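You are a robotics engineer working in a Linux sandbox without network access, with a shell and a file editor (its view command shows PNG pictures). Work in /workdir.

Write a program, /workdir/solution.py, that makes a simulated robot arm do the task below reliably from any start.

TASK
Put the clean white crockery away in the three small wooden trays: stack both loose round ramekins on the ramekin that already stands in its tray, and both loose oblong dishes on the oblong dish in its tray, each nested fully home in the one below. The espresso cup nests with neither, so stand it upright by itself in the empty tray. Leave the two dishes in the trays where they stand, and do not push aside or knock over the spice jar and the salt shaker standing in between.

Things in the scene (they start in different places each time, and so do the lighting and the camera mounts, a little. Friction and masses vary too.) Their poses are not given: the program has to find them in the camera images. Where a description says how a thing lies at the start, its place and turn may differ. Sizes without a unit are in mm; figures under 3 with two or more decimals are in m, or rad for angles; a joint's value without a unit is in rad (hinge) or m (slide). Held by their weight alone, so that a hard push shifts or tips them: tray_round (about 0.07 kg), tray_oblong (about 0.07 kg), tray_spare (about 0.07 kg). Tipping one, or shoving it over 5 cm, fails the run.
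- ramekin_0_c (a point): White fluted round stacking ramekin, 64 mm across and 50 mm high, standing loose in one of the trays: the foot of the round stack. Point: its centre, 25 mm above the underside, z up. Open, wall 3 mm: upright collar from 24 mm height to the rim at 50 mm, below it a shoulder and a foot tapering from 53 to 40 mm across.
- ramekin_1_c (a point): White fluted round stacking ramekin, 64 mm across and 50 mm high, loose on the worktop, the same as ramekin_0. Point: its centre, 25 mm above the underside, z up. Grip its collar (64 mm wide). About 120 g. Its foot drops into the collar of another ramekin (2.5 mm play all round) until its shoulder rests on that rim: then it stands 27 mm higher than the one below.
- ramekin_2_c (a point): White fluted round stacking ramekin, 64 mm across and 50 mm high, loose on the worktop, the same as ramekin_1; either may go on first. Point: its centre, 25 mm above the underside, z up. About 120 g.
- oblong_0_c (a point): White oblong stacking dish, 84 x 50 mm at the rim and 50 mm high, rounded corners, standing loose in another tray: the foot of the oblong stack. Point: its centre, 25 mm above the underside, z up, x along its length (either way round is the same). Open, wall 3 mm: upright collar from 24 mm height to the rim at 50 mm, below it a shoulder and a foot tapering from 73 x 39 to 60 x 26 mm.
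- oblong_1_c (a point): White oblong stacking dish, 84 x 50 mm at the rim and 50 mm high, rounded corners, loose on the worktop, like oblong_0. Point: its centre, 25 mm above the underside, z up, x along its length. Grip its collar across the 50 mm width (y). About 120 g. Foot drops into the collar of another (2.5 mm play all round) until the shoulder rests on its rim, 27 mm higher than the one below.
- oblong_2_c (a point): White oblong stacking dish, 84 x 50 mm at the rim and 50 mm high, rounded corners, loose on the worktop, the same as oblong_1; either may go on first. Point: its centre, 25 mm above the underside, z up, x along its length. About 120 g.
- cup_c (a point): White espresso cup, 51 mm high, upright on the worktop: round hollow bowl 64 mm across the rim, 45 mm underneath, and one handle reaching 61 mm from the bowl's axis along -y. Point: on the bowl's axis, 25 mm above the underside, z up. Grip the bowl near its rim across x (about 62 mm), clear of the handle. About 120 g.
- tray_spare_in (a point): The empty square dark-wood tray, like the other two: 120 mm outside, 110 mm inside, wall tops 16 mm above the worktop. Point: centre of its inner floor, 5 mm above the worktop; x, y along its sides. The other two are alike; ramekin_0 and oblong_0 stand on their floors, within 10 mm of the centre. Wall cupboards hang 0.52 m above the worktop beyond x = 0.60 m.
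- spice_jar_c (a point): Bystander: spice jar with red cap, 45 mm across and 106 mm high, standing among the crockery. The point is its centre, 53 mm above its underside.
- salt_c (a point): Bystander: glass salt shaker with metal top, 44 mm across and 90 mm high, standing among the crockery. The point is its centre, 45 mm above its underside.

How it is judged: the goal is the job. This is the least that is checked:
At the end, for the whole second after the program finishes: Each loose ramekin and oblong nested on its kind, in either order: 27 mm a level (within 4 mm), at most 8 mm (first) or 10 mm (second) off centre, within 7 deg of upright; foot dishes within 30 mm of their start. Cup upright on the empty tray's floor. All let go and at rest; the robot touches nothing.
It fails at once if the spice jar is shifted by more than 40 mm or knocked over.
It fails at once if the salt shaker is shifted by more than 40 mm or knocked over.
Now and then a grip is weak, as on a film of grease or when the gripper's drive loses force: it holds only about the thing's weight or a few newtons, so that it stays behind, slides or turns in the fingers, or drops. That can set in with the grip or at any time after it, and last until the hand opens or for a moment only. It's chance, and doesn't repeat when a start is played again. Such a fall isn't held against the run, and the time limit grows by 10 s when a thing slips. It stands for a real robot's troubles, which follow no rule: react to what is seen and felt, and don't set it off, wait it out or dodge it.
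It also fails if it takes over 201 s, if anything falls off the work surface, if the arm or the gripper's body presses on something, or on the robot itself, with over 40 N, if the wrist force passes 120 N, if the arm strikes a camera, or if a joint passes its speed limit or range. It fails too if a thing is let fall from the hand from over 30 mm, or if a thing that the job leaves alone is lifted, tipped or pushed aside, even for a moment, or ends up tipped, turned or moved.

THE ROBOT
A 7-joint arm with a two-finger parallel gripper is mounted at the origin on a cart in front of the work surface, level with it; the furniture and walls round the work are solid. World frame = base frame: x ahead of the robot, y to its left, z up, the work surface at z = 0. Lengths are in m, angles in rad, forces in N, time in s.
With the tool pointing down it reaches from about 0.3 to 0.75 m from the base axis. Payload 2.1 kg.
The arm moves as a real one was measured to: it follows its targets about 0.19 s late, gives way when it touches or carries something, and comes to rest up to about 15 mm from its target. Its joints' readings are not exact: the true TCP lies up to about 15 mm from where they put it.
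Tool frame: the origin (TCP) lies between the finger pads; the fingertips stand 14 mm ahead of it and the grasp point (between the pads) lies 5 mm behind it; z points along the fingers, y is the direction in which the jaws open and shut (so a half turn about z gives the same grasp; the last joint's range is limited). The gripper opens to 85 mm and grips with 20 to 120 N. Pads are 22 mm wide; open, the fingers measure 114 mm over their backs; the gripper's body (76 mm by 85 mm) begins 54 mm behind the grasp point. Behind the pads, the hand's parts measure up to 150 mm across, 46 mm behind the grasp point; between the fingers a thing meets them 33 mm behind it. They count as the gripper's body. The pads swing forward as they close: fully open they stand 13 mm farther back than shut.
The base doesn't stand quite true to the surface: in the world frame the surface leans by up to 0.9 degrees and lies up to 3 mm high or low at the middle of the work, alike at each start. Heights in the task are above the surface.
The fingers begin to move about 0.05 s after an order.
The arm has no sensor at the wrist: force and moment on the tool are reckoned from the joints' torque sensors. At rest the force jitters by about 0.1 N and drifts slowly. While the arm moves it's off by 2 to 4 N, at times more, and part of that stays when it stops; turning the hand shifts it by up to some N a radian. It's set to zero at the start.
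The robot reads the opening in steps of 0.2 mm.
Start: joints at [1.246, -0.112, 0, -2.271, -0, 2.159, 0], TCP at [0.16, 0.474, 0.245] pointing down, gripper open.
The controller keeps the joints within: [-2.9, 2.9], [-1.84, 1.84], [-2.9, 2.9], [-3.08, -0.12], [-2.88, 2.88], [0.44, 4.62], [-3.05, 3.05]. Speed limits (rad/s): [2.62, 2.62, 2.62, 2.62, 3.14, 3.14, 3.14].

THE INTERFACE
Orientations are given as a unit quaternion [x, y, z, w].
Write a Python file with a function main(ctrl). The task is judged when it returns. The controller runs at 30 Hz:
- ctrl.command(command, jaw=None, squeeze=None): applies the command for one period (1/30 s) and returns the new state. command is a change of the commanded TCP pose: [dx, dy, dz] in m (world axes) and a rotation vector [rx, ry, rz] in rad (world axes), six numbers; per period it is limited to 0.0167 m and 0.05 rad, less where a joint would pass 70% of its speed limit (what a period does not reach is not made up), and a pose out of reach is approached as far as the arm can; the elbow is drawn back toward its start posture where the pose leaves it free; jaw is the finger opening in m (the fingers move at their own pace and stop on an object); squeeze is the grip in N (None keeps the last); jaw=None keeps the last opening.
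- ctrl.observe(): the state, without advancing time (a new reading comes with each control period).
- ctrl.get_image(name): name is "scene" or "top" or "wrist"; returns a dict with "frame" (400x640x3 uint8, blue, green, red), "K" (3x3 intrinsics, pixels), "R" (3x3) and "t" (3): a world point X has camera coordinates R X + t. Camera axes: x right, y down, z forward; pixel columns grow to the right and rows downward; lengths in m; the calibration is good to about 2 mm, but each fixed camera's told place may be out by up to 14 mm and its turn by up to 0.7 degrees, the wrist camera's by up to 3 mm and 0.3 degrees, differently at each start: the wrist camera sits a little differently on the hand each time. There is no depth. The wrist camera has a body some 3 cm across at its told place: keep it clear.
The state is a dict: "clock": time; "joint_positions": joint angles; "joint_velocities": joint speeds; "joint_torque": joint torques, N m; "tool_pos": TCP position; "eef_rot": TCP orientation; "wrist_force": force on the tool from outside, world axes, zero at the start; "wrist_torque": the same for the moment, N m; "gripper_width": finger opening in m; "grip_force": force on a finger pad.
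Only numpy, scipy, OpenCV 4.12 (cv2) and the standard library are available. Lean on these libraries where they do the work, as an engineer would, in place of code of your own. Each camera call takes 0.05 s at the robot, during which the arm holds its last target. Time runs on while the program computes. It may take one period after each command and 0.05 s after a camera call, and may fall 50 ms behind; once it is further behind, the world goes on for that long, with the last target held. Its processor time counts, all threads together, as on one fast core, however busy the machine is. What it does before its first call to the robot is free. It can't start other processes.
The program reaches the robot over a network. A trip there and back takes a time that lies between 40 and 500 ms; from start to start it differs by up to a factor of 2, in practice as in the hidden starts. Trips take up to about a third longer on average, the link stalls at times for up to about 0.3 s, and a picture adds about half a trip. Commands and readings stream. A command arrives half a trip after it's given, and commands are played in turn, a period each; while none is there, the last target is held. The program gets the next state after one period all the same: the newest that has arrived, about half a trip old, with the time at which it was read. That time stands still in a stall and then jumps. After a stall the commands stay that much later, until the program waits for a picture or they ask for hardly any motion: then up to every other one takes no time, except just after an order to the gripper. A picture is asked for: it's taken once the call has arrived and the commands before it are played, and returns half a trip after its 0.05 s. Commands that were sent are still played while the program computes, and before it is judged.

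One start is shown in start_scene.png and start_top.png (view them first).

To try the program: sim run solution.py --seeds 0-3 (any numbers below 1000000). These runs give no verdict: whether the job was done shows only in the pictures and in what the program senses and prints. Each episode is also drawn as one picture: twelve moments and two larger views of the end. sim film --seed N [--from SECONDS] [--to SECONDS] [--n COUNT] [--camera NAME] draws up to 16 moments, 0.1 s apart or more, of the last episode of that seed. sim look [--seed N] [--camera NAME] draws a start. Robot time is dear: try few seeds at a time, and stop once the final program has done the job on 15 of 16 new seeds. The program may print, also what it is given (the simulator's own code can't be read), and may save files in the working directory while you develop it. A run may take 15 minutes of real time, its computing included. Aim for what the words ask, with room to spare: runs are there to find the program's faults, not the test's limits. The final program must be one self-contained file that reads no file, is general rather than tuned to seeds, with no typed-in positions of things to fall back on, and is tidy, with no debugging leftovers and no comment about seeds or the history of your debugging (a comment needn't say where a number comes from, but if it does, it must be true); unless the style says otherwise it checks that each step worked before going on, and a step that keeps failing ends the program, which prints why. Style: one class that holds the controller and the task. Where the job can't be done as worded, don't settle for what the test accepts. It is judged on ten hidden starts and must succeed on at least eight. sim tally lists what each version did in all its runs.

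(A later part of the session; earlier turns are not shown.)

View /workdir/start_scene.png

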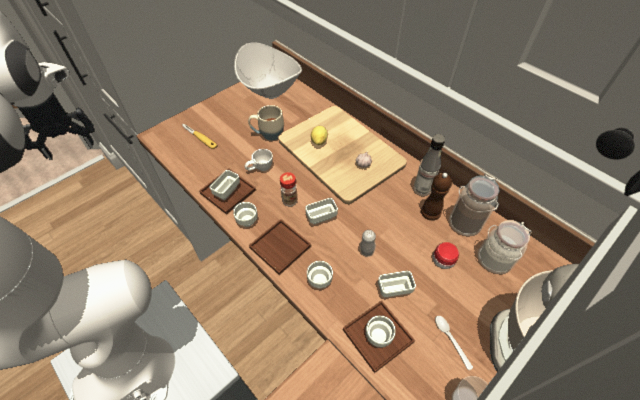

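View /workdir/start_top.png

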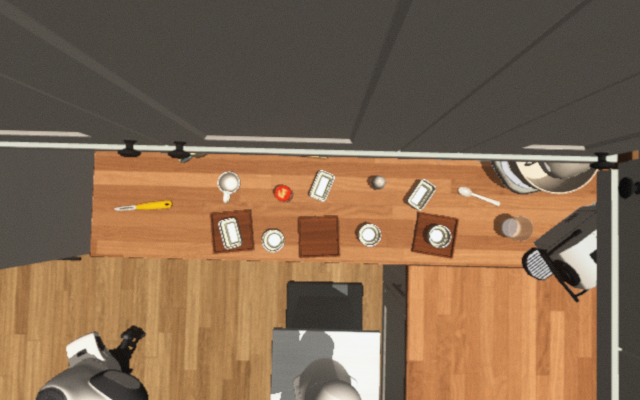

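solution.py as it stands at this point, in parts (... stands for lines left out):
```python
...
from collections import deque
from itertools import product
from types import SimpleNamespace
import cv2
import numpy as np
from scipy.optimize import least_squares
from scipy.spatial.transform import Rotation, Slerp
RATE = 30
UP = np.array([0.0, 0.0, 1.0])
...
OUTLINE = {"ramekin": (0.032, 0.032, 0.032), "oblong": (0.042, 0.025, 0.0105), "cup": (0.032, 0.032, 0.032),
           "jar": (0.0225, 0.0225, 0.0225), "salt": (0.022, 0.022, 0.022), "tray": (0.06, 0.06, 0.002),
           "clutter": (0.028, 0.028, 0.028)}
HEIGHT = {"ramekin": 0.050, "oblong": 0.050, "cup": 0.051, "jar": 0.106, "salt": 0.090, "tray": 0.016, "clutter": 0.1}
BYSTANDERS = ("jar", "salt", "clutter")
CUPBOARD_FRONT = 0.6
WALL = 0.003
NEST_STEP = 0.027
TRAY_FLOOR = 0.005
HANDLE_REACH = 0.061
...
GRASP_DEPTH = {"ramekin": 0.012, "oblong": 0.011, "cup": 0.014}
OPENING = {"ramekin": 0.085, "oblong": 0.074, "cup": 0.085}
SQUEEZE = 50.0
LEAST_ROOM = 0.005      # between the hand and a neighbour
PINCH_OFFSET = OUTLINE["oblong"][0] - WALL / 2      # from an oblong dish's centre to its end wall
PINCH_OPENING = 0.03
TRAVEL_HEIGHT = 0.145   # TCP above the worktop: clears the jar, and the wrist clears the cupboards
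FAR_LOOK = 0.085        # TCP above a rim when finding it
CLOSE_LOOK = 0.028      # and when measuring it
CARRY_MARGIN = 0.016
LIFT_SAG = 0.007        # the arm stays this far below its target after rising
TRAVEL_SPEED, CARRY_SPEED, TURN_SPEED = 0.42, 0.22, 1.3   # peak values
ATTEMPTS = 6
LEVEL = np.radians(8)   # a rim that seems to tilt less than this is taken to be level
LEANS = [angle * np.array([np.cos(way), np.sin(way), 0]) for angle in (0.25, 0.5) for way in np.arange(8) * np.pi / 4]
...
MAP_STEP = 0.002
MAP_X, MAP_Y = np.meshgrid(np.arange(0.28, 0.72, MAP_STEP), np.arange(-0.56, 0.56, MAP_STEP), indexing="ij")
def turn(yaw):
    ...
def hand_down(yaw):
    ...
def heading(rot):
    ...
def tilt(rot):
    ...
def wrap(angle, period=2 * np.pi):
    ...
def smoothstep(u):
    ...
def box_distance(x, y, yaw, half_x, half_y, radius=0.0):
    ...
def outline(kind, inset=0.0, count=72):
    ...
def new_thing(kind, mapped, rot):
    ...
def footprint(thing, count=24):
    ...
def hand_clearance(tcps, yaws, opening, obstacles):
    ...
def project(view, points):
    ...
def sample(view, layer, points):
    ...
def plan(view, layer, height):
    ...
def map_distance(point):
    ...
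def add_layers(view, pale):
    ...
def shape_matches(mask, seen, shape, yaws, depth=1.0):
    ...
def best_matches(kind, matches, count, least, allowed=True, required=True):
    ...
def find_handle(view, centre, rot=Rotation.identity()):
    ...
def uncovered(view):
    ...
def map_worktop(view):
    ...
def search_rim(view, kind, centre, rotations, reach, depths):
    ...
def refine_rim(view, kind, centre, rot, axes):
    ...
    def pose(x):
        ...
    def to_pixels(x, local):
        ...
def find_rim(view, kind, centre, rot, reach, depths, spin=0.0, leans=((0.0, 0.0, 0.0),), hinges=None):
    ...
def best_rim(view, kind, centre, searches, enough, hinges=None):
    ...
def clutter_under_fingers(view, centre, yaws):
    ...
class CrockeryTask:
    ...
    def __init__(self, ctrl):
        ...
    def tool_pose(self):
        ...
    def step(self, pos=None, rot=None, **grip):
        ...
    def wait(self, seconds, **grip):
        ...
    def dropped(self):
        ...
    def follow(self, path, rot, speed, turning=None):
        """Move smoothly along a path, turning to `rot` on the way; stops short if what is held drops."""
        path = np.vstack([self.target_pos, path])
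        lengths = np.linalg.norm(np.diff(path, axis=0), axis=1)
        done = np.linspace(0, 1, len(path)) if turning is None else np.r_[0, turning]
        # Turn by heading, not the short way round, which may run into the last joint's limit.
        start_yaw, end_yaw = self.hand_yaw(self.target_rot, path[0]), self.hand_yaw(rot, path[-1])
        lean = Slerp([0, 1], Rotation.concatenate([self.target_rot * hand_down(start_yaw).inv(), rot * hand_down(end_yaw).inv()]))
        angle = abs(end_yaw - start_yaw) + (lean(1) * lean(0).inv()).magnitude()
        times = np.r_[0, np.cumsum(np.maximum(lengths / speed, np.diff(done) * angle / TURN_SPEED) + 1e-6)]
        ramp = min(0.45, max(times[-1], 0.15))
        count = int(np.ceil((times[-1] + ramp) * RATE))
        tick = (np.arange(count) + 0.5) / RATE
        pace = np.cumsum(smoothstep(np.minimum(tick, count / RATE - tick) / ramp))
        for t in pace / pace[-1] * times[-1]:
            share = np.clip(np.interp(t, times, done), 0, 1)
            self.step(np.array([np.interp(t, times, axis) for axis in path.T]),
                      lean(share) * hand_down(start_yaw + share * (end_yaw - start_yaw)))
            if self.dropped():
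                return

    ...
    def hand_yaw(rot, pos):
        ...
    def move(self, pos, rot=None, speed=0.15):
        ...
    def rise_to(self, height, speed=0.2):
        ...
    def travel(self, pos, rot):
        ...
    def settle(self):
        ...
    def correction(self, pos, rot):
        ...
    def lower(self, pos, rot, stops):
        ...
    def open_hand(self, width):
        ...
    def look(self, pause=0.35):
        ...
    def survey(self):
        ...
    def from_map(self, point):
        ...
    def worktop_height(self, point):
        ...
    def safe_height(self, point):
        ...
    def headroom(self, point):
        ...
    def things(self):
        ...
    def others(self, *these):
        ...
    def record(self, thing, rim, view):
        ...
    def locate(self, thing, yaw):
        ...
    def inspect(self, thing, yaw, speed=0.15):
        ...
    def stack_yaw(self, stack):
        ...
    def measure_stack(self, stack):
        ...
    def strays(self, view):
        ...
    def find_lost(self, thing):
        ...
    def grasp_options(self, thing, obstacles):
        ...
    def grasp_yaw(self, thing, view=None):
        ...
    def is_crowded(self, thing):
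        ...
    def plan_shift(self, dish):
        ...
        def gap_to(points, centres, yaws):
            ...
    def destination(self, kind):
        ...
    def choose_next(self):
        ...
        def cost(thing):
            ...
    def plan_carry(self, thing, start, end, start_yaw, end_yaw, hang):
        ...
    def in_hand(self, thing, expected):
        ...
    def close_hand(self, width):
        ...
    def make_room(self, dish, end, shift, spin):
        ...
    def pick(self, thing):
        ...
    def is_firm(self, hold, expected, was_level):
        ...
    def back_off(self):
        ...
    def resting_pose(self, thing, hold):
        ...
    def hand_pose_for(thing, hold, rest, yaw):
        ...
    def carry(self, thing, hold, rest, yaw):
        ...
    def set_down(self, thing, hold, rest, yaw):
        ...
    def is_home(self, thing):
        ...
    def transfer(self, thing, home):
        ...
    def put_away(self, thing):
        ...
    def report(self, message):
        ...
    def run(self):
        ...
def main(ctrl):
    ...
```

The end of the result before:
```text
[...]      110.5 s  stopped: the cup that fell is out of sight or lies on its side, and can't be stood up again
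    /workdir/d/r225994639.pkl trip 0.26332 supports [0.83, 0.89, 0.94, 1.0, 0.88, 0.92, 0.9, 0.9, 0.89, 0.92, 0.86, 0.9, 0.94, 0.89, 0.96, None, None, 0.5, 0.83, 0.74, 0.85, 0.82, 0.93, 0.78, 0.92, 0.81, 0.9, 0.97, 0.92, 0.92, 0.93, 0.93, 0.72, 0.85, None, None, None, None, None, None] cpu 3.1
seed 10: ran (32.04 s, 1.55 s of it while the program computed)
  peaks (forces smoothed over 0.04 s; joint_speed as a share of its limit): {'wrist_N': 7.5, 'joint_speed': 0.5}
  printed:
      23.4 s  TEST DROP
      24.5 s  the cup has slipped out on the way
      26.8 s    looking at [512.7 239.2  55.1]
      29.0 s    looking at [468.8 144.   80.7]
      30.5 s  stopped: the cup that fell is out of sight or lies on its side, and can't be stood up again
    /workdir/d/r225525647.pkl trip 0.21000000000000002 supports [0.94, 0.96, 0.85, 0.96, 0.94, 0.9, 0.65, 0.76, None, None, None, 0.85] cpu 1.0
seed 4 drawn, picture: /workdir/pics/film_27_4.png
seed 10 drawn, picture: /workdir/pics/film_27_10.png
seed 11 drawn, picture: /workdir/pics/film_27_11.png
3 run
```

```bash
cd /workdir; python3 - <<'E'
import re
s=open('solution.py').read()
s=re.sub(r'\n *self\.report\(f"  .*','',s)
s=s.replace("np.maximum(lengths / speed, np.diff(done) * angle / TURN_SPEED)","np.hypot(lengths / speed, np.diff(done) * angle / TURN_SPEED)")
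open('solution.py','w').write(s)
E
cat -n solution.py | sed -n 1,420p
```

```bash
cd /workdir; cat -n solution.py | sed -n 421,640p
```

```bash
cd /workdir; cat -n solution.py | sed -n '641,$p'; awk 'length>120{print NR": "length}' solution.py
```

```text
     1	"""Put the white crockery away: nest the ramekins and the oblong dishes, stand the cup in the empty tray.
     2	
     3	The top camera gives a rough map. Every pose the hand acts on is measured again with the wrist
     4	camera, by fitting the known outline of a rim, so that errors of the joints' readings and of the
     5	camera's mount cancel between the piece in the hand and the stack it goes on.
     6	"""
     7	from collections import deque
     8	from itertools import product
     9	from types import SimpleNamespace
    10	
    11	import cv2
    12	import numpy as np
    13	from scipy.optimize import least_squares
    14	from scipy.spatial.transform import Rotation, Slerp
    15	
    16	RATE = 30
    17	UP = np.array([0.0, 0.0, 1.0])
    18	
    19	# Outlines from above as rounded rectangles (half length, half width, corner radius), and heights.
    20	OUTLINE = {"ramekin": (0.032, 0.032, 0.032), "oblong": (0.042, 0.025, 0.0105), "cup": (0.032, 0.032, 0.032),
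    21	           "jar": (0.0225, 0.0225, 0.0225), "salt": (0.022, 0.022, 0.022), "tray": (0.06, 0.06, 0.002),
    22	           "clutter": (0.028, 0.028, 0.028)}
    23	HEIGHT = {"ramekin": 0.050, "oblong": 0.050, "cup": 0.051, "jar": 0.106, "salt": 0.090, "tray": 0.016, "clutter": 0.1}
    24	BYSTANDERS = ("jar", "salt", "clutter")
    25	CUPBOARD_FRONT = 0.6
    26	WALL = 0.003
    27	NEST_STEP = 0.027
    28	TRAY_FLOOR = 0.005
    29	HANDLE_REACH = 0.061
    30	
    31	# Grasps. The depth (TCP below the rim) keeps the fingertips clear of the rim of the dish below.
    32	GRASP_DEPTH = {"ramekin": 0.012, "oblong": 0.011, "cup": 0.014}
    33	OPENING = {"ramekin": 0.085, "oblong": 0.074, "cup": 0.085}
    34	SQUEEZE = 50.0
    35	LEAST_ROOM = 0.005      # between the hand and a neighbour
    36	PINCH_OFFSET = OUTLINE["oblong"][0] - WALL / 2      # from an oblong dish's centre to its end wall
    37	PINCH_OPENING = 0.03
    38	
    39	TRAVEL_HEIGHT = 0.145   # TCP above the worktop: clears the jar, and the wrist clears the cupboards
    40	FAR_LOOK = 0.085        # TCP above a rim when finding it
    41	CLOSE_LOOK = 0.028      # and when measuring it
    42	CARRY_MARGIN = 0.016
    43	LIFT_SAG = 0.007        # the arm stays this far below its target after rising
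    44	TRAVEL_SPEED, CARRY_SPEED, TURN_SPEED = 0.42, 0.22, 1.3   # peak values
    45	ATTEMPTS = 6
    46	
    47	LEVEL = np.radians(8)   # a rim that seems to tilt less than this is taken to be level
    48	LEANS = [angle * np.array([np.cos(way), np.sin(way), 0]) for angle in (0.25, 0.5) for way in np.arange(8) * np.pi / 4]
    49	
    50	# The part of the worktop that is mapped, as a grid of world x and y.
    51	MAP_STEP = 0.002
    52	MAP_X, MAP_Y = np.meshgrid(np.arange(0.28, 0.72, MAP_STEP), np.arange(-0.56, 0.56, MAP_STEP), indexing="ij")
    53	
    54	
    55	# ---------------------------------------------------------------- geometry
    56	
    57	def turn(yaw):
    58	    return Rotation.from_rotvec(yaw * UP)
    59	
    60	
    61	def hand_down(yaw):
    62	    """Tool pointing down with its x axis at the given heading."""
    63	    return turn(yaw) * Rotation.from_rotvec([np.pi, 0, 0])
    64	
    65	
    66	def heading(rot):
    67	    x = rot.apply([1, 0, 0])
    68	    return np.arctan2(x[1], x[0])
    69	
    70	
    71	def tilt(rot):
    72	    return np.arccos(np.clip(rot.apply(UP)[2], -1, 1))
    73	
    74	
    75	def wrap(angle, period=2 * np.pi):
    76	    return (angle + period / 2) % period - period / 2
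    77	
    78	
    79	def smoothstep(u):
    80	    u = np.clip(u, 0, 1)
    81	    return u * u * (3 - 2 * u)
    82	
    83	
    84	def box_distance(x, y, yaw, half_x, half_y, radius=0.0):
    85	    """Signed distance of the points (x, y) from a rounded rectangle at the origin, turned by yaw."""
    86	    u = np.abs(x * np.cos(yaw) + y * np.sin(yaw)) - half_x + radius
    87	    v = np.abs(y * np.cos(yaw) - x * np.sin(yaw)) - half_y + radius
    88	    return np.hypot(np.maximum(u, 0), np.maximum(v, 0)) + np.minimum(np.maximum(u, v), 0) - radius
    89	
    90	
    91	def outline(kind, inset=0.0, count=72):
    92	    """Evenly spaced points on a thing's outline, in its own frame, and their outward normals."""
    93	    half_x, half_y, radius = OUTLINE[kind]
    94	    angle = np.linspace(0, 2 * np.pi, 721) + 1e-6
    95	    normals = np.c_[np.cos(angle), np.sin(angle), np.zeros_like(angle)]
    96	    points = np.sign(normals) * [half_x - radius, half_y - radius, 0] + (radius - inset) * normals
    97	    arc = np.r_[0, np.cumsum(np.linalg.norm(np.diff(points, axis=0), axis=1))]
    98	    at = (np.arange(count) + 0.5) / count * arc[-1]
    99	    return [np.column_stack([np.interp(at, arc, column) for column in v.T]) for v in (points, normals)]
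   100	
   101	
   102	def new_thing(kind, mapped, rot):
   103	    """What is known of a thing on the worktop."""
   104	    return SimpleNamespace(
   105	        kind=kind,
   106	        pos=mapped,         # centre of its rim or top, in the arm's frame
   107	        rot=rot,            # z out of its opening, x along its length or toward its handle
   108	        mapped=mapped,      # its place on the top camera's map, until the wrist camera has measured it
   109	        level=0,            # how many dishes of its stack are below it
   110	        parking=None,       # a place and heading from which it has been picked up
   111	        lost=False,         # it has to be searched for
   112	        doubtful=False)     # it may have been disturbed since it was measured
   113	
   114	
   115	def footprint(thing, count=24):
   116	    """World x, y of points round a thing, the cup's handle included."""
   117	    points = outline(thing.kind, count=count)[0]
   118	    if thing.kind == "cup":
   119	        points = np.vstack([points, [[0.045, 0, 0], [HANDLE_REACH, -0.006, 0], [HANDLE_REACH, 0.006, 0]]])
   120	    return (thing.pos + thing.rot.apply(points))[:, :2]
   121	
   122	
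   123	def hand_clearance(tcps, yaws, opening, obstacles):
   124	    """Least sideways gap between the obstacles and the hand, pointing down, at each of some poses of one height."""
   125	    tcps, yaws = np.atleast_2d(tcps), np.asarray(yaws)[:, None]
   126	    gap = np.full(len(yaws), 1.0)
   127	    for thing in obstacles:
   128	        above_tcp = thing.pos[2] - tcps[0, 2] + 0.005
   129	        if above_tcp < -0.014:
   130	            continue
   131	        half_x = np.interp(above_tcp, [0.01, 0.025, 0.05, 0.059], [0.012, 0.02, 0.02, 0.04])
   132	        half_y = np.interp(above_tcp, [0.02, 0.045], [0.0145 + opening / 2, 0.058 + opening / 5])
   133	        x, y = np.moveaxis(footprint(thing) - tcps[:, None, :2], -1, 0)
   134	        gap = np.minimum(gap, box_distance(x, y, yaws, half_x, half_y).min(axis=1))
   135	    return gap
   136	
   137	
   138	# ---------------------------------------------------------------- vision
   139	
   140	def project(view, points):
   141	    p = (points @ view["R"].T + view["t"]) @ view["K"].T
   142	    return p[..., :2] / p[..., 2:]
   143	
   144	
   145	def sample(view, layer, points):
   146	    """Values of one of a view's images at a two-dimensional array of world points."""
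   147	    return cv2.remap(view[layer], project(view, points).astype(np.float32), None, cv2.INTER_LINEAR)
   148	
   149	
   150	def plan(view, layer, height):
   151	    """One of a view's images redrawn on the map grid, true for things at the given height."""
   152	    return sample(view, layer, np.dstack([MAP_X, MAP_Y, np.full_like(MAP_X, height)]))
   153	
   154	
   155	def map_distance(point):
   156	    return np.hypot(MAP_X - point[0], MAP_Y - point[1])
   157	
   158	
   159	def add_layers(view, pale):
   160	    """Add the images that the detectors work on. Anything less saturated than `pale` isn't wood."""
   161	    hue, saturation, value = cv2.split(cv2.cvtColor(view["frame"], cv2.COLOR_BGR2HSV))
   162	    hue = wrap(hue.astype(np.float32), 180)
   163	    grey = saturation < pale
   164	    # Brightness in blue, where crockery and wood differ most, with the wood dimmed further.
   165	    blue = cv2.GaussianBlur(view["frame"][..., 0] * np.where(grey, 1, 0.7).astype(np.float32), (0, 0), 0.7)
   166	    # A rim faces up, so even in shadow it is a thin line brighter than what lies on either side.
   167	    lines = cv2.morphologyEx(np.log(blue + 10), cv2.MORPH_TOPHAT, cv2.getStructuringElement(cv2.MORPH_ELLIPSE, (11, 11)))
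   168	    white = grey & (value > 45)
   169	    ridge = cv2.GaussianBlur(np.clip(lines / 0.1, 0, 1) * white, (0, 0), 1.0)
   170	    layers = {"blue": blue, "grey": grey, "white": white, "ridge": ridge, "inner": 0.3 * white + 0.35 * ridge,
   171	              "red": (np.abs(hue) < 7) & (saturation > 170) & (value > 90),
   172	              "not_wood": (grey | (hue < 3) | (hue > 22)) & (value > 45)}
   173	    view.update({name: layer.astype(np.float32) for name, layer in layers.items()})
   174	    return view
   175	
   176	
   177	def shape_matches(mask, seen, shape, yaws, depth=1.0):
   178	    """How well a shape fills the mask and is bare round about: best score and heading for each map cell."""
   179	    half = int((np.hypot(*shape[:2]) + 0.01) / MAP_STEP)
   180	    x, y = np.mgrid[-half:half + 1, -half:half + 1] * MAP_STEP
   181	    seen = seen.astype(np.float32)
   182	    layers = np.dstack([mask * seen, seen])
   183	    scores = []
   184	    for yaw in yaws:
   185	        d = box_distance(x, y, yaw, *shape)
   186	        inside, around = (cv2.filter2D(layers, -1, part / part.sum())
   187	                          for part in ((d < 0) & (d > -depth), (d > 0.003) & (d < 0.010)))
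   188	        scores.append(inside[..., 0] / np.maximum(inside[..., 1], 0.5) - around[..., 0] / np.maximum(around[..., 1], 0.1)
   189	                      - 0.1 * (1 - inside[..., 1]))
   190	    return np.max(scores, axis=0), np.asarray(yaws)[np.argmax(scores, axis=0)]
   191	
   192	
   193	def best_matches(kind, matches, count, least, allowed=True, required=True):
   194	    """The strongest separate peaks of a shape's score, as things in the top camera's frame."""
   195	    score, yaw = matches[0] * allowed, matches[1]
   196	    things = []
   197	    for _ in range(count):
   198	        cell = np.unravel_index(score.argmax(), score.shape)
   199	        if score[cell] < least and not required:
   200	            break
   201	        if score[cell] < least:
   202	            raise RuntimeError(f"the top camera shows only {len(things)} of {count} things shaped like a {kind}")
   203	        mapped = np.array([MAP_X[cell], MAP_Y[cell], HEIGHT[kind]])
   204	        things.append(new_thing(kind, mapped, turn(yaw[cell])))
   205	        score = score * (map_distance(mapped) > 0.05)
   206	    return things
   207	
   208	
   209	def find_handle(view, centre, rot=Rotation.identity()):
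   210	    """Strength and direction (in the rim's frame) of the best narrow white spur on a round rim."""
   211	    angle, radius = np.meshgrid(np.radians(np.arange(0, 360, 3)), np.linspace(0.038, 0.054, 9), indexing="ij")
   212	    rays = np.dstack([radius * np.cos(angle), radius * np.sin(angle), np.full_like(radius, -0.008)])
   213	    white = sample(view, "white", centre + rays @ rot.as_matrix().T).mean(axis=1)
   214	    spur = white - np.maximum(np.roll(white, 8), np.roll(white, -8))
   215	    spur = np.mean([np.roll(spur, shift) for shift in range(-2, 3)], axis=0)
   216	    return spur.max(), angle[spur.argmax(), 0]
   217	
   218	
   219	def uncovered(view):
   220	    """The map cells that the wall cupboards, a long grey band, don't hide from the top camera."""
   221	    grey = (plan(view, "grey", HEIGHT["ramekin"]) > 0.5) & (MAP_X > 0.56)
   222	    band = cv2.morphologyEx(grey.astype(np.uint8), cv2.MORPH_OPEN, np.ones((1, 101), np.uint8))
   223	    return np.cumsum(np.roll(band, -1, axis=0) * (MAP_X > 0.56), axis=0) == 0
   224	
   225	
   226	def map_worktop(view):
   227	    """Find the trays, the crockery and the bystanders in the top camera's picture."""
   228	    worktop = (np.abs(MAP_X - 0.48) < 0.1) & (np.abs(MAP_Y) < 0.4)
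   229	    colour = plan(view, "frame", HEIGHT["tray"])
   230	    pale = 0.62 * np.median(cv2.cvtColor(colour, cv2.COLOR_BGR2HSV)[..., 1][worktop])
   231	    seen = uncovered(add_layers(view, pale))
   232	
   233	    dark_wood = (colour[..., 1] < 0.66 * np.median(colour[..., 1][worktop])) * (1 - plan(view, "grey", HEIGHT["tray"]))
   234	    trays = best_matches("tray", shape_matches(dark_wood, seen, OUTLINE["tray"], np.radians(np.arange(-45, 45, 5)), 0.014),
   235	                         3, 0.35)
   236	    low, high = np.percentile([tray.pos[1] for tray in trays], [0, 100])
   237	
   238	    white = plan(view, "white", HEIGHT["ramekin"])
   239	    free = (MAP_Y > low - 0.1) & (MAP_Y < high + 0.1)
   240	    oblongs = best_matches("oblong", shape_matches(white, seen, OUTLINE["oblong"], np.radians(np.arange(-90, 90, 6))),
   241	                           3, 0.55, free)
   242	    free &= np.all([map_distance(t.pos) > 0.04 for t in oblongs], axis=0)
   243	    rounds = best_matches("ramekin", shape_matches(white, seen, OUTLINE["ramekin"], [0.0]), 4, 0.55, free)
   244	    cup = max(rounds, key=lambda t: find_handle(view, t.pos)[0])
   245	    strength, direction = find_handle(view, cup.pos)
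   246	    if strength < 0.4:      # no handle shows, so it is the one that reaches under the cupboards
   247	        cup, direction = max(rounds, key=lambda t: t.pos[0]), 0.0
   248	    cup.kind, cup.rot = "cup", turn(direction)
   249	
   250	    free = (MAP_Y > low) & (MAP_Y < high) & np.all([map_distance(t.pos) > 0.05 for t in oblongs + rounds], axis=0)
   251	    jar = best_matches("jar", shape_matches(plan(view, "red", HEIGHT["jar"]), seen, OUTLINE["jar"], [0.0], 0.008),
   252	                       1, 0.3, free)
   253	    salt = best_matches("salt", shape_matches(plan(view, "white", 0.06), seen, (0.02,) * 3, [0.0]), 1, 0.3, free)
   254	
   255	    # Whatever else is bulky and isn't wood is given a wide berth too.
   256	    free = seen & (MAP_X > min(tray.pos[0] for tray in trays) - 0.03)
   257	    free &= np.all([map_distance(t.pos) > 0.047 for t in oblongs + rounds + jar + salt], axis=0)
   258	    bulk = cv2.blur(plan(view, "not_wood", 0.06) * free, (19, 19))
   259	    clutter = best_matches("clutter", (bulk, np.zeros_like(bulk)), 8, 0.8, required=False)
   260	    return trays, oblongs + rounds, jar + salt + clutter, pale
   261	
   262	
   263	def search_rim(view, kind, centre, rotations, reach, depths):
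   264	    """Best pose of a rim on a grid: within `reach` of centre in the rim's plane, at `depths` along its axis."""
   265	    step, half = 0.00125, 38
   266	    kernels = np.zeros((2, 2 * half + 1, 2 * half + 1), np.float32)
   267	    for kernel, inset in zip(kernels, (WALL / 2, -0.0025)):
   268	        cells = np.rint(outline(kind, inset)[0] / step).astype(int) + half
   269	        np.add.at(kernel, (cells[:, 0], cells[:, 1]), 1 / len(cells))
   270	    size = half + int(reach / step)
   271	    grid = np.dstack([*np.mgrid[-size:size + 1, -size:size + 1] * step, np.zeros((2 * size + 1,) * 2)])
   272	    best = (-np.inf, centre, rotations[0])
   273	    for rot in rotations:
   274	        plane = centre + grid @ rot.as_matrix().T
   275	        for depth in depths:
   276	            points = plane + depth * rot.apply(UP)
   277	            pixels = project(view, points).astype(np.float32)
   278	            on_rim, outside = (cv2.matchTemplate(cv2.remap(view[layer], pixels, None, cv2.INTER_LINEAR), kernel, cv2.TM_CCORR)
   279	                               for layer, kernel in zip(("ridge", "inner"), kernels))
   280	            # More white or another line just outside marks the shoulder inside a dish, not its rim.
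   281	            _, score, _, (column, row) = cv2.minMaxLoc(on_rim - outside)
   282	            if score > best[0]:
   283	                best = (score, points[row + half, column + half], rot)
   284	    return best[1:]
   285	
   286	
   287	def refine_rim(view, kind, centre, rot, axes):
   288	    """Fit a rim to the bright line near it, turning it about the given world axes only.
   289	
   290	    Returns its centre, its rotation and the share of the outline that the picture bears out.
   291	    """
   292	    points, normals = outline(kind, WALL / 2)
   293	    axes = np.reshape(axes, (-1, 3))
   294	
   295	    def pose(x):
   296	        return centre + x[:3] / 1000, Rotation.from_rotvec(x[3:] @ axes / 30) * rot
   297	
   298	    def to_pixels(x, local):
   299	        c, r = pose(x)
   300	        return project(view, c + local @ r.as_matrix().T)
   301	
   302	    to_camera = rot.inv().apply(-view["R"].T @ view["t"] - centre) - points
   303	    near_side = (to_camera * normals).sum(axis=1) > (0.35 if kind == "cup" else 0.16) * to_camera[:, 2]
   304	    x = np.zeros(3 + len(axes))
   305	    step, flank = 0.00025, 12
   306	    for window in (12, 8, 6):
   307	        offsets = np.arange(-window - flank, window + flank + 1) * step
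   308	        across = to_pixels(x, points[:, None] + normals[:, None] * offsets[:, None]).astype(np.float32)
   309	        profile = cv2.blur(cv2.remap(view["blue"], across, None, cv2.INTER_LINEAR), (5, 1))
   310	        middle = profile[:, flank:-flank]
   311	        ridge = (middle - np.maximum(profile[:, :-2 * flank], profile[:, 2 * flank:])) / (middle + 10)
   312	        # Where the outer wall shows, the rim merges with the inside: go by its outer edge there.
   313	        edge = (profile[:, flank + 3:3 - flank] - profile[:, flank + 9:9 - flank]) / (middle + 10)
   314	        edge *= cv2.remap(view["white"], across, None, cv2.INTER_LINEAR)[:, 2 * flank:] > 0.5
   315	        ridge[near_side] = edge[near_side]
   316	        peak, strength = ridge.argmax(axis=1), ridge.max(axis=1)
   317	        weight = np.maximum(ridge - 0.7 * strength[:, None], 1e-9) * (np.abs(np.arange(2 * window + 1) - peak[:, None]) <= 6)
   318	        hits = to_pixels(x, points + normals * (weight @ offsets[flank:-flank] / weight.sum(axis=1))[:, None])
   319	        white = cv2.remap(view["white"], hits[None].astype(np.float32), None, cv2.INTER_LINEAR)[0]
   320	        good = (strength > 0.02) & (white > 0.5) & (peak > 0) & (peak < 2 * window)
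   321	        if good.sum() < 15:
   322	            return centre, rot, 0.0
   323	        along = to_pixels(x, points + np.cross(UP, normals) * step) - to_pixels(x, points)
   324	        outward = along[:, ::-1] * [1, -1] / np.linalg.norm(along, axis=1)[:, None]
   325	        fit = least_squares(lambda v: ((to_pixels(v, points) - hits) * outward).sum(axis=1)[good], x,
   326	                            loss="cauchy", f_scale=0.5, max_nfev=8)
   327	        x = fit.x
   328	    tolerance = 0.0008 * view["K"][0, 0] / (view["R"] @ centre + view["t"])[2]
   329	    return *pose(x), np.sum(np.abs(fit.fun) < tolerance) / len(points)
   330	
   331	
   332	def find_rim(view, kind, centre, rot, reach, depths, spin=0.0, leans=((0.0, 0.0, 0.0),), hinges=None):
   333	    """Measure a rim that is roughly known; None if it isn't there.
   334	
   335	    `spin` is how far an oblong may be turned, `leans` are rotation vectors by which it may be tilted.
   336	    `hinges`, if given, are the only axes it can tilt about. The result stands upright unless the picture shows a clear tilt.
   337	    """
   338	    spins = np.linspace(-spin, spin, 2 * round(spin / 0.12) + 1) if kind == "oblong" else [0.0]
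   339	    rotations = [Rotation.from_rotvec(lean) * rot * turn(angle) for lean, angle in product(leans, spins)]
   340	    centre, rot = search_rim(view, kind, centre, rotations, reach, depths)
   341	    spin_axis = [rot.apply(UP)] if kind == "oblong" else []
   342	    tilt_axes = list(rot.as_matrix().T[:2]) if hinges is None else hinges
   343	    leaning = refine_rim(view, kind, centre, rot, tilt_axes + spin_axis)
   344	    level = refine_rim(view, kind, leaning[0] if tilt(leaning[1]) < LEVEL else centre, turn(heading(rot)), spin_axis and [UP])
   345	    centre, rot, support = leaning if tilt(leaning[1]) > LEVEL and leaning[2] > level[2] + 0.12 else level
   346	    return SimpleNamespace(pos=centre, rot=rot, support=support) if support > 0.45 else None
   347	
   348	
   349	def best_rim(view, kind, centre, searches, enough, hinges=None):
   350	    """Try ever wider searches (further arguments of find_rim) until one fits well; the best fit, or None."""
   351	    best = None
   352	    for search in searches:
   353	        rim = find_rim(view, kind, centre, *search, hinges=hinges)
   354	        if rim and (best is None or rim.support > best.support + 0.05):
   355	            best = rim
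   356	        if best and best.support > enough:
   357	            break
   358	    return best
   359	
   360	
   361	def clutter_under_fingers(view, centre, yaws):
   362	    """For each heading, the share of the places where the open fingers would land that isn't bare wood."""
   363	    x, y = np.meshgrid(np.linspace(-0.016, 0.016, 9), np.r_[np.linspace(0.041, 0.063, 8), -np.linspace(0.041, 0.063, 8)])
   364	    places = np.c_[x.ravel(), y.ravel(), np.zeros(x.size)]
   365	    return sample(view, "not_wood", np.array([centre + turn(yaw).apply(places) for yaw in yaws])).mean(axis=1)
   366	
   367	
   368	# ---------------------------------------------------------------- the task
   369	
   370	class CrockeryTask:
   371	    """Holds the controller and does the job. A step that keeps failing raises RuntimeError with the reason."""
   372	
   373	    def __init__(self, ctrl):
   374	        self.ctrl = ctrl
   375	        self.state = ctrl.observe()
   376	        self.recent = deque([self.state], maxlen=RATE)
   377	        self.target_pos, self.target_rot = self.tool_pose()
   378	        self.trip = 0.0             # time to the robot and back
   379	        self.opening = None         # finger opening that clears the thing being handled
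   380	        self.held_width = None      # finger opening while something is held
   381	        self.ties = []              # (place on the top camera's map, same place as the wrist camera sees it)
   382	        self.loose, self.bystanders, self.trays, self.stacks = [], [], [], {}
   383	        self.spare_tray = self.cup = self.pale = self.litter = self.camera_in_tool = None
   384	
   385	    # ---- motion
   386	
   387	    def tool_pose(self):
   388	        return np.array(self.state["tool_pos"]), Rotation.from_quat(self.state["eef_rot"])
   389	
   390	    def step(self, pos=None, rot=None, **grip):
   391	        """One control period toward a target pose."""
   392	        command = np.zeros(6)
   393	        if pos is not None:
   394	            command = np.r_[pos - self.target_pos, (rot * self.target_rot.inv()).as_rotvec()]
   395	            self.target_pos, self.target_rot = pos, rot
   396	        self.state = self.ctrl.command(command, **grip)
   397	        self.recent.append(self.state)
   398	
   399	    def wait(self, seconds, **grip):
   400	        for _ in range(int(np.ceil(seconds * RATE))):
   401	            self.step(**grip)
   402	
   403	    def dropped(self):
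   404	        return self.held_width is not None and self.state["gripper_width"] < self.held_width - 0.005
   405	
   406	    def follow(self, path, rot, speed, turning=None):
   407	        """Move smoothly along a path, turning to `rot` on the way; stops short if what is held drops."""
   408	        path = np.vstack([self.target_pos, path])
   409	        lengths = np.linalg.norm(np.diff(path, axis=0), axis=1)
   410	        done = np.linspace(0, 1, len(path)) if turning is None else np.r_[0, turning]
   411	        # Turn by heading, not the short way round, which may run into the last joint's limit.
   412	        start_yaw, end_yaw = self.hand_yaw(self.target_rot, path[0]), self.hand_yaw(rot, path[-1])
   413	        lean = Slerp([0, 1], Rotation.concatenate([self.target_rot * hand_down(start_yaw).inv(), rot * hand_down(end_yaw).inv()]))
   414	        angle = abs(end_yaw - start_yaw) + (lean(1) * lean(0).inv()).magnitude()
   415	        times = np.r_[0, np.cumsum(np.hypot(lengths / speed, np.diff(done) * angle / TURN_SPEED) + 1e-6)]
   416	        ramp = min(0.45, max(times[-1], 0.15))
   417	        count = int(np.ceil((times[-1] + ramp) * RATE))
   418	        tick = (np.arange(count) + 0.5) / RATE
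   419	        pace = np.cumsum(smoothstep(np.minimum(tick, count / RATE - tick) / ramp))
   420	        for t in pace / pace[-1] * times[-1]:
```

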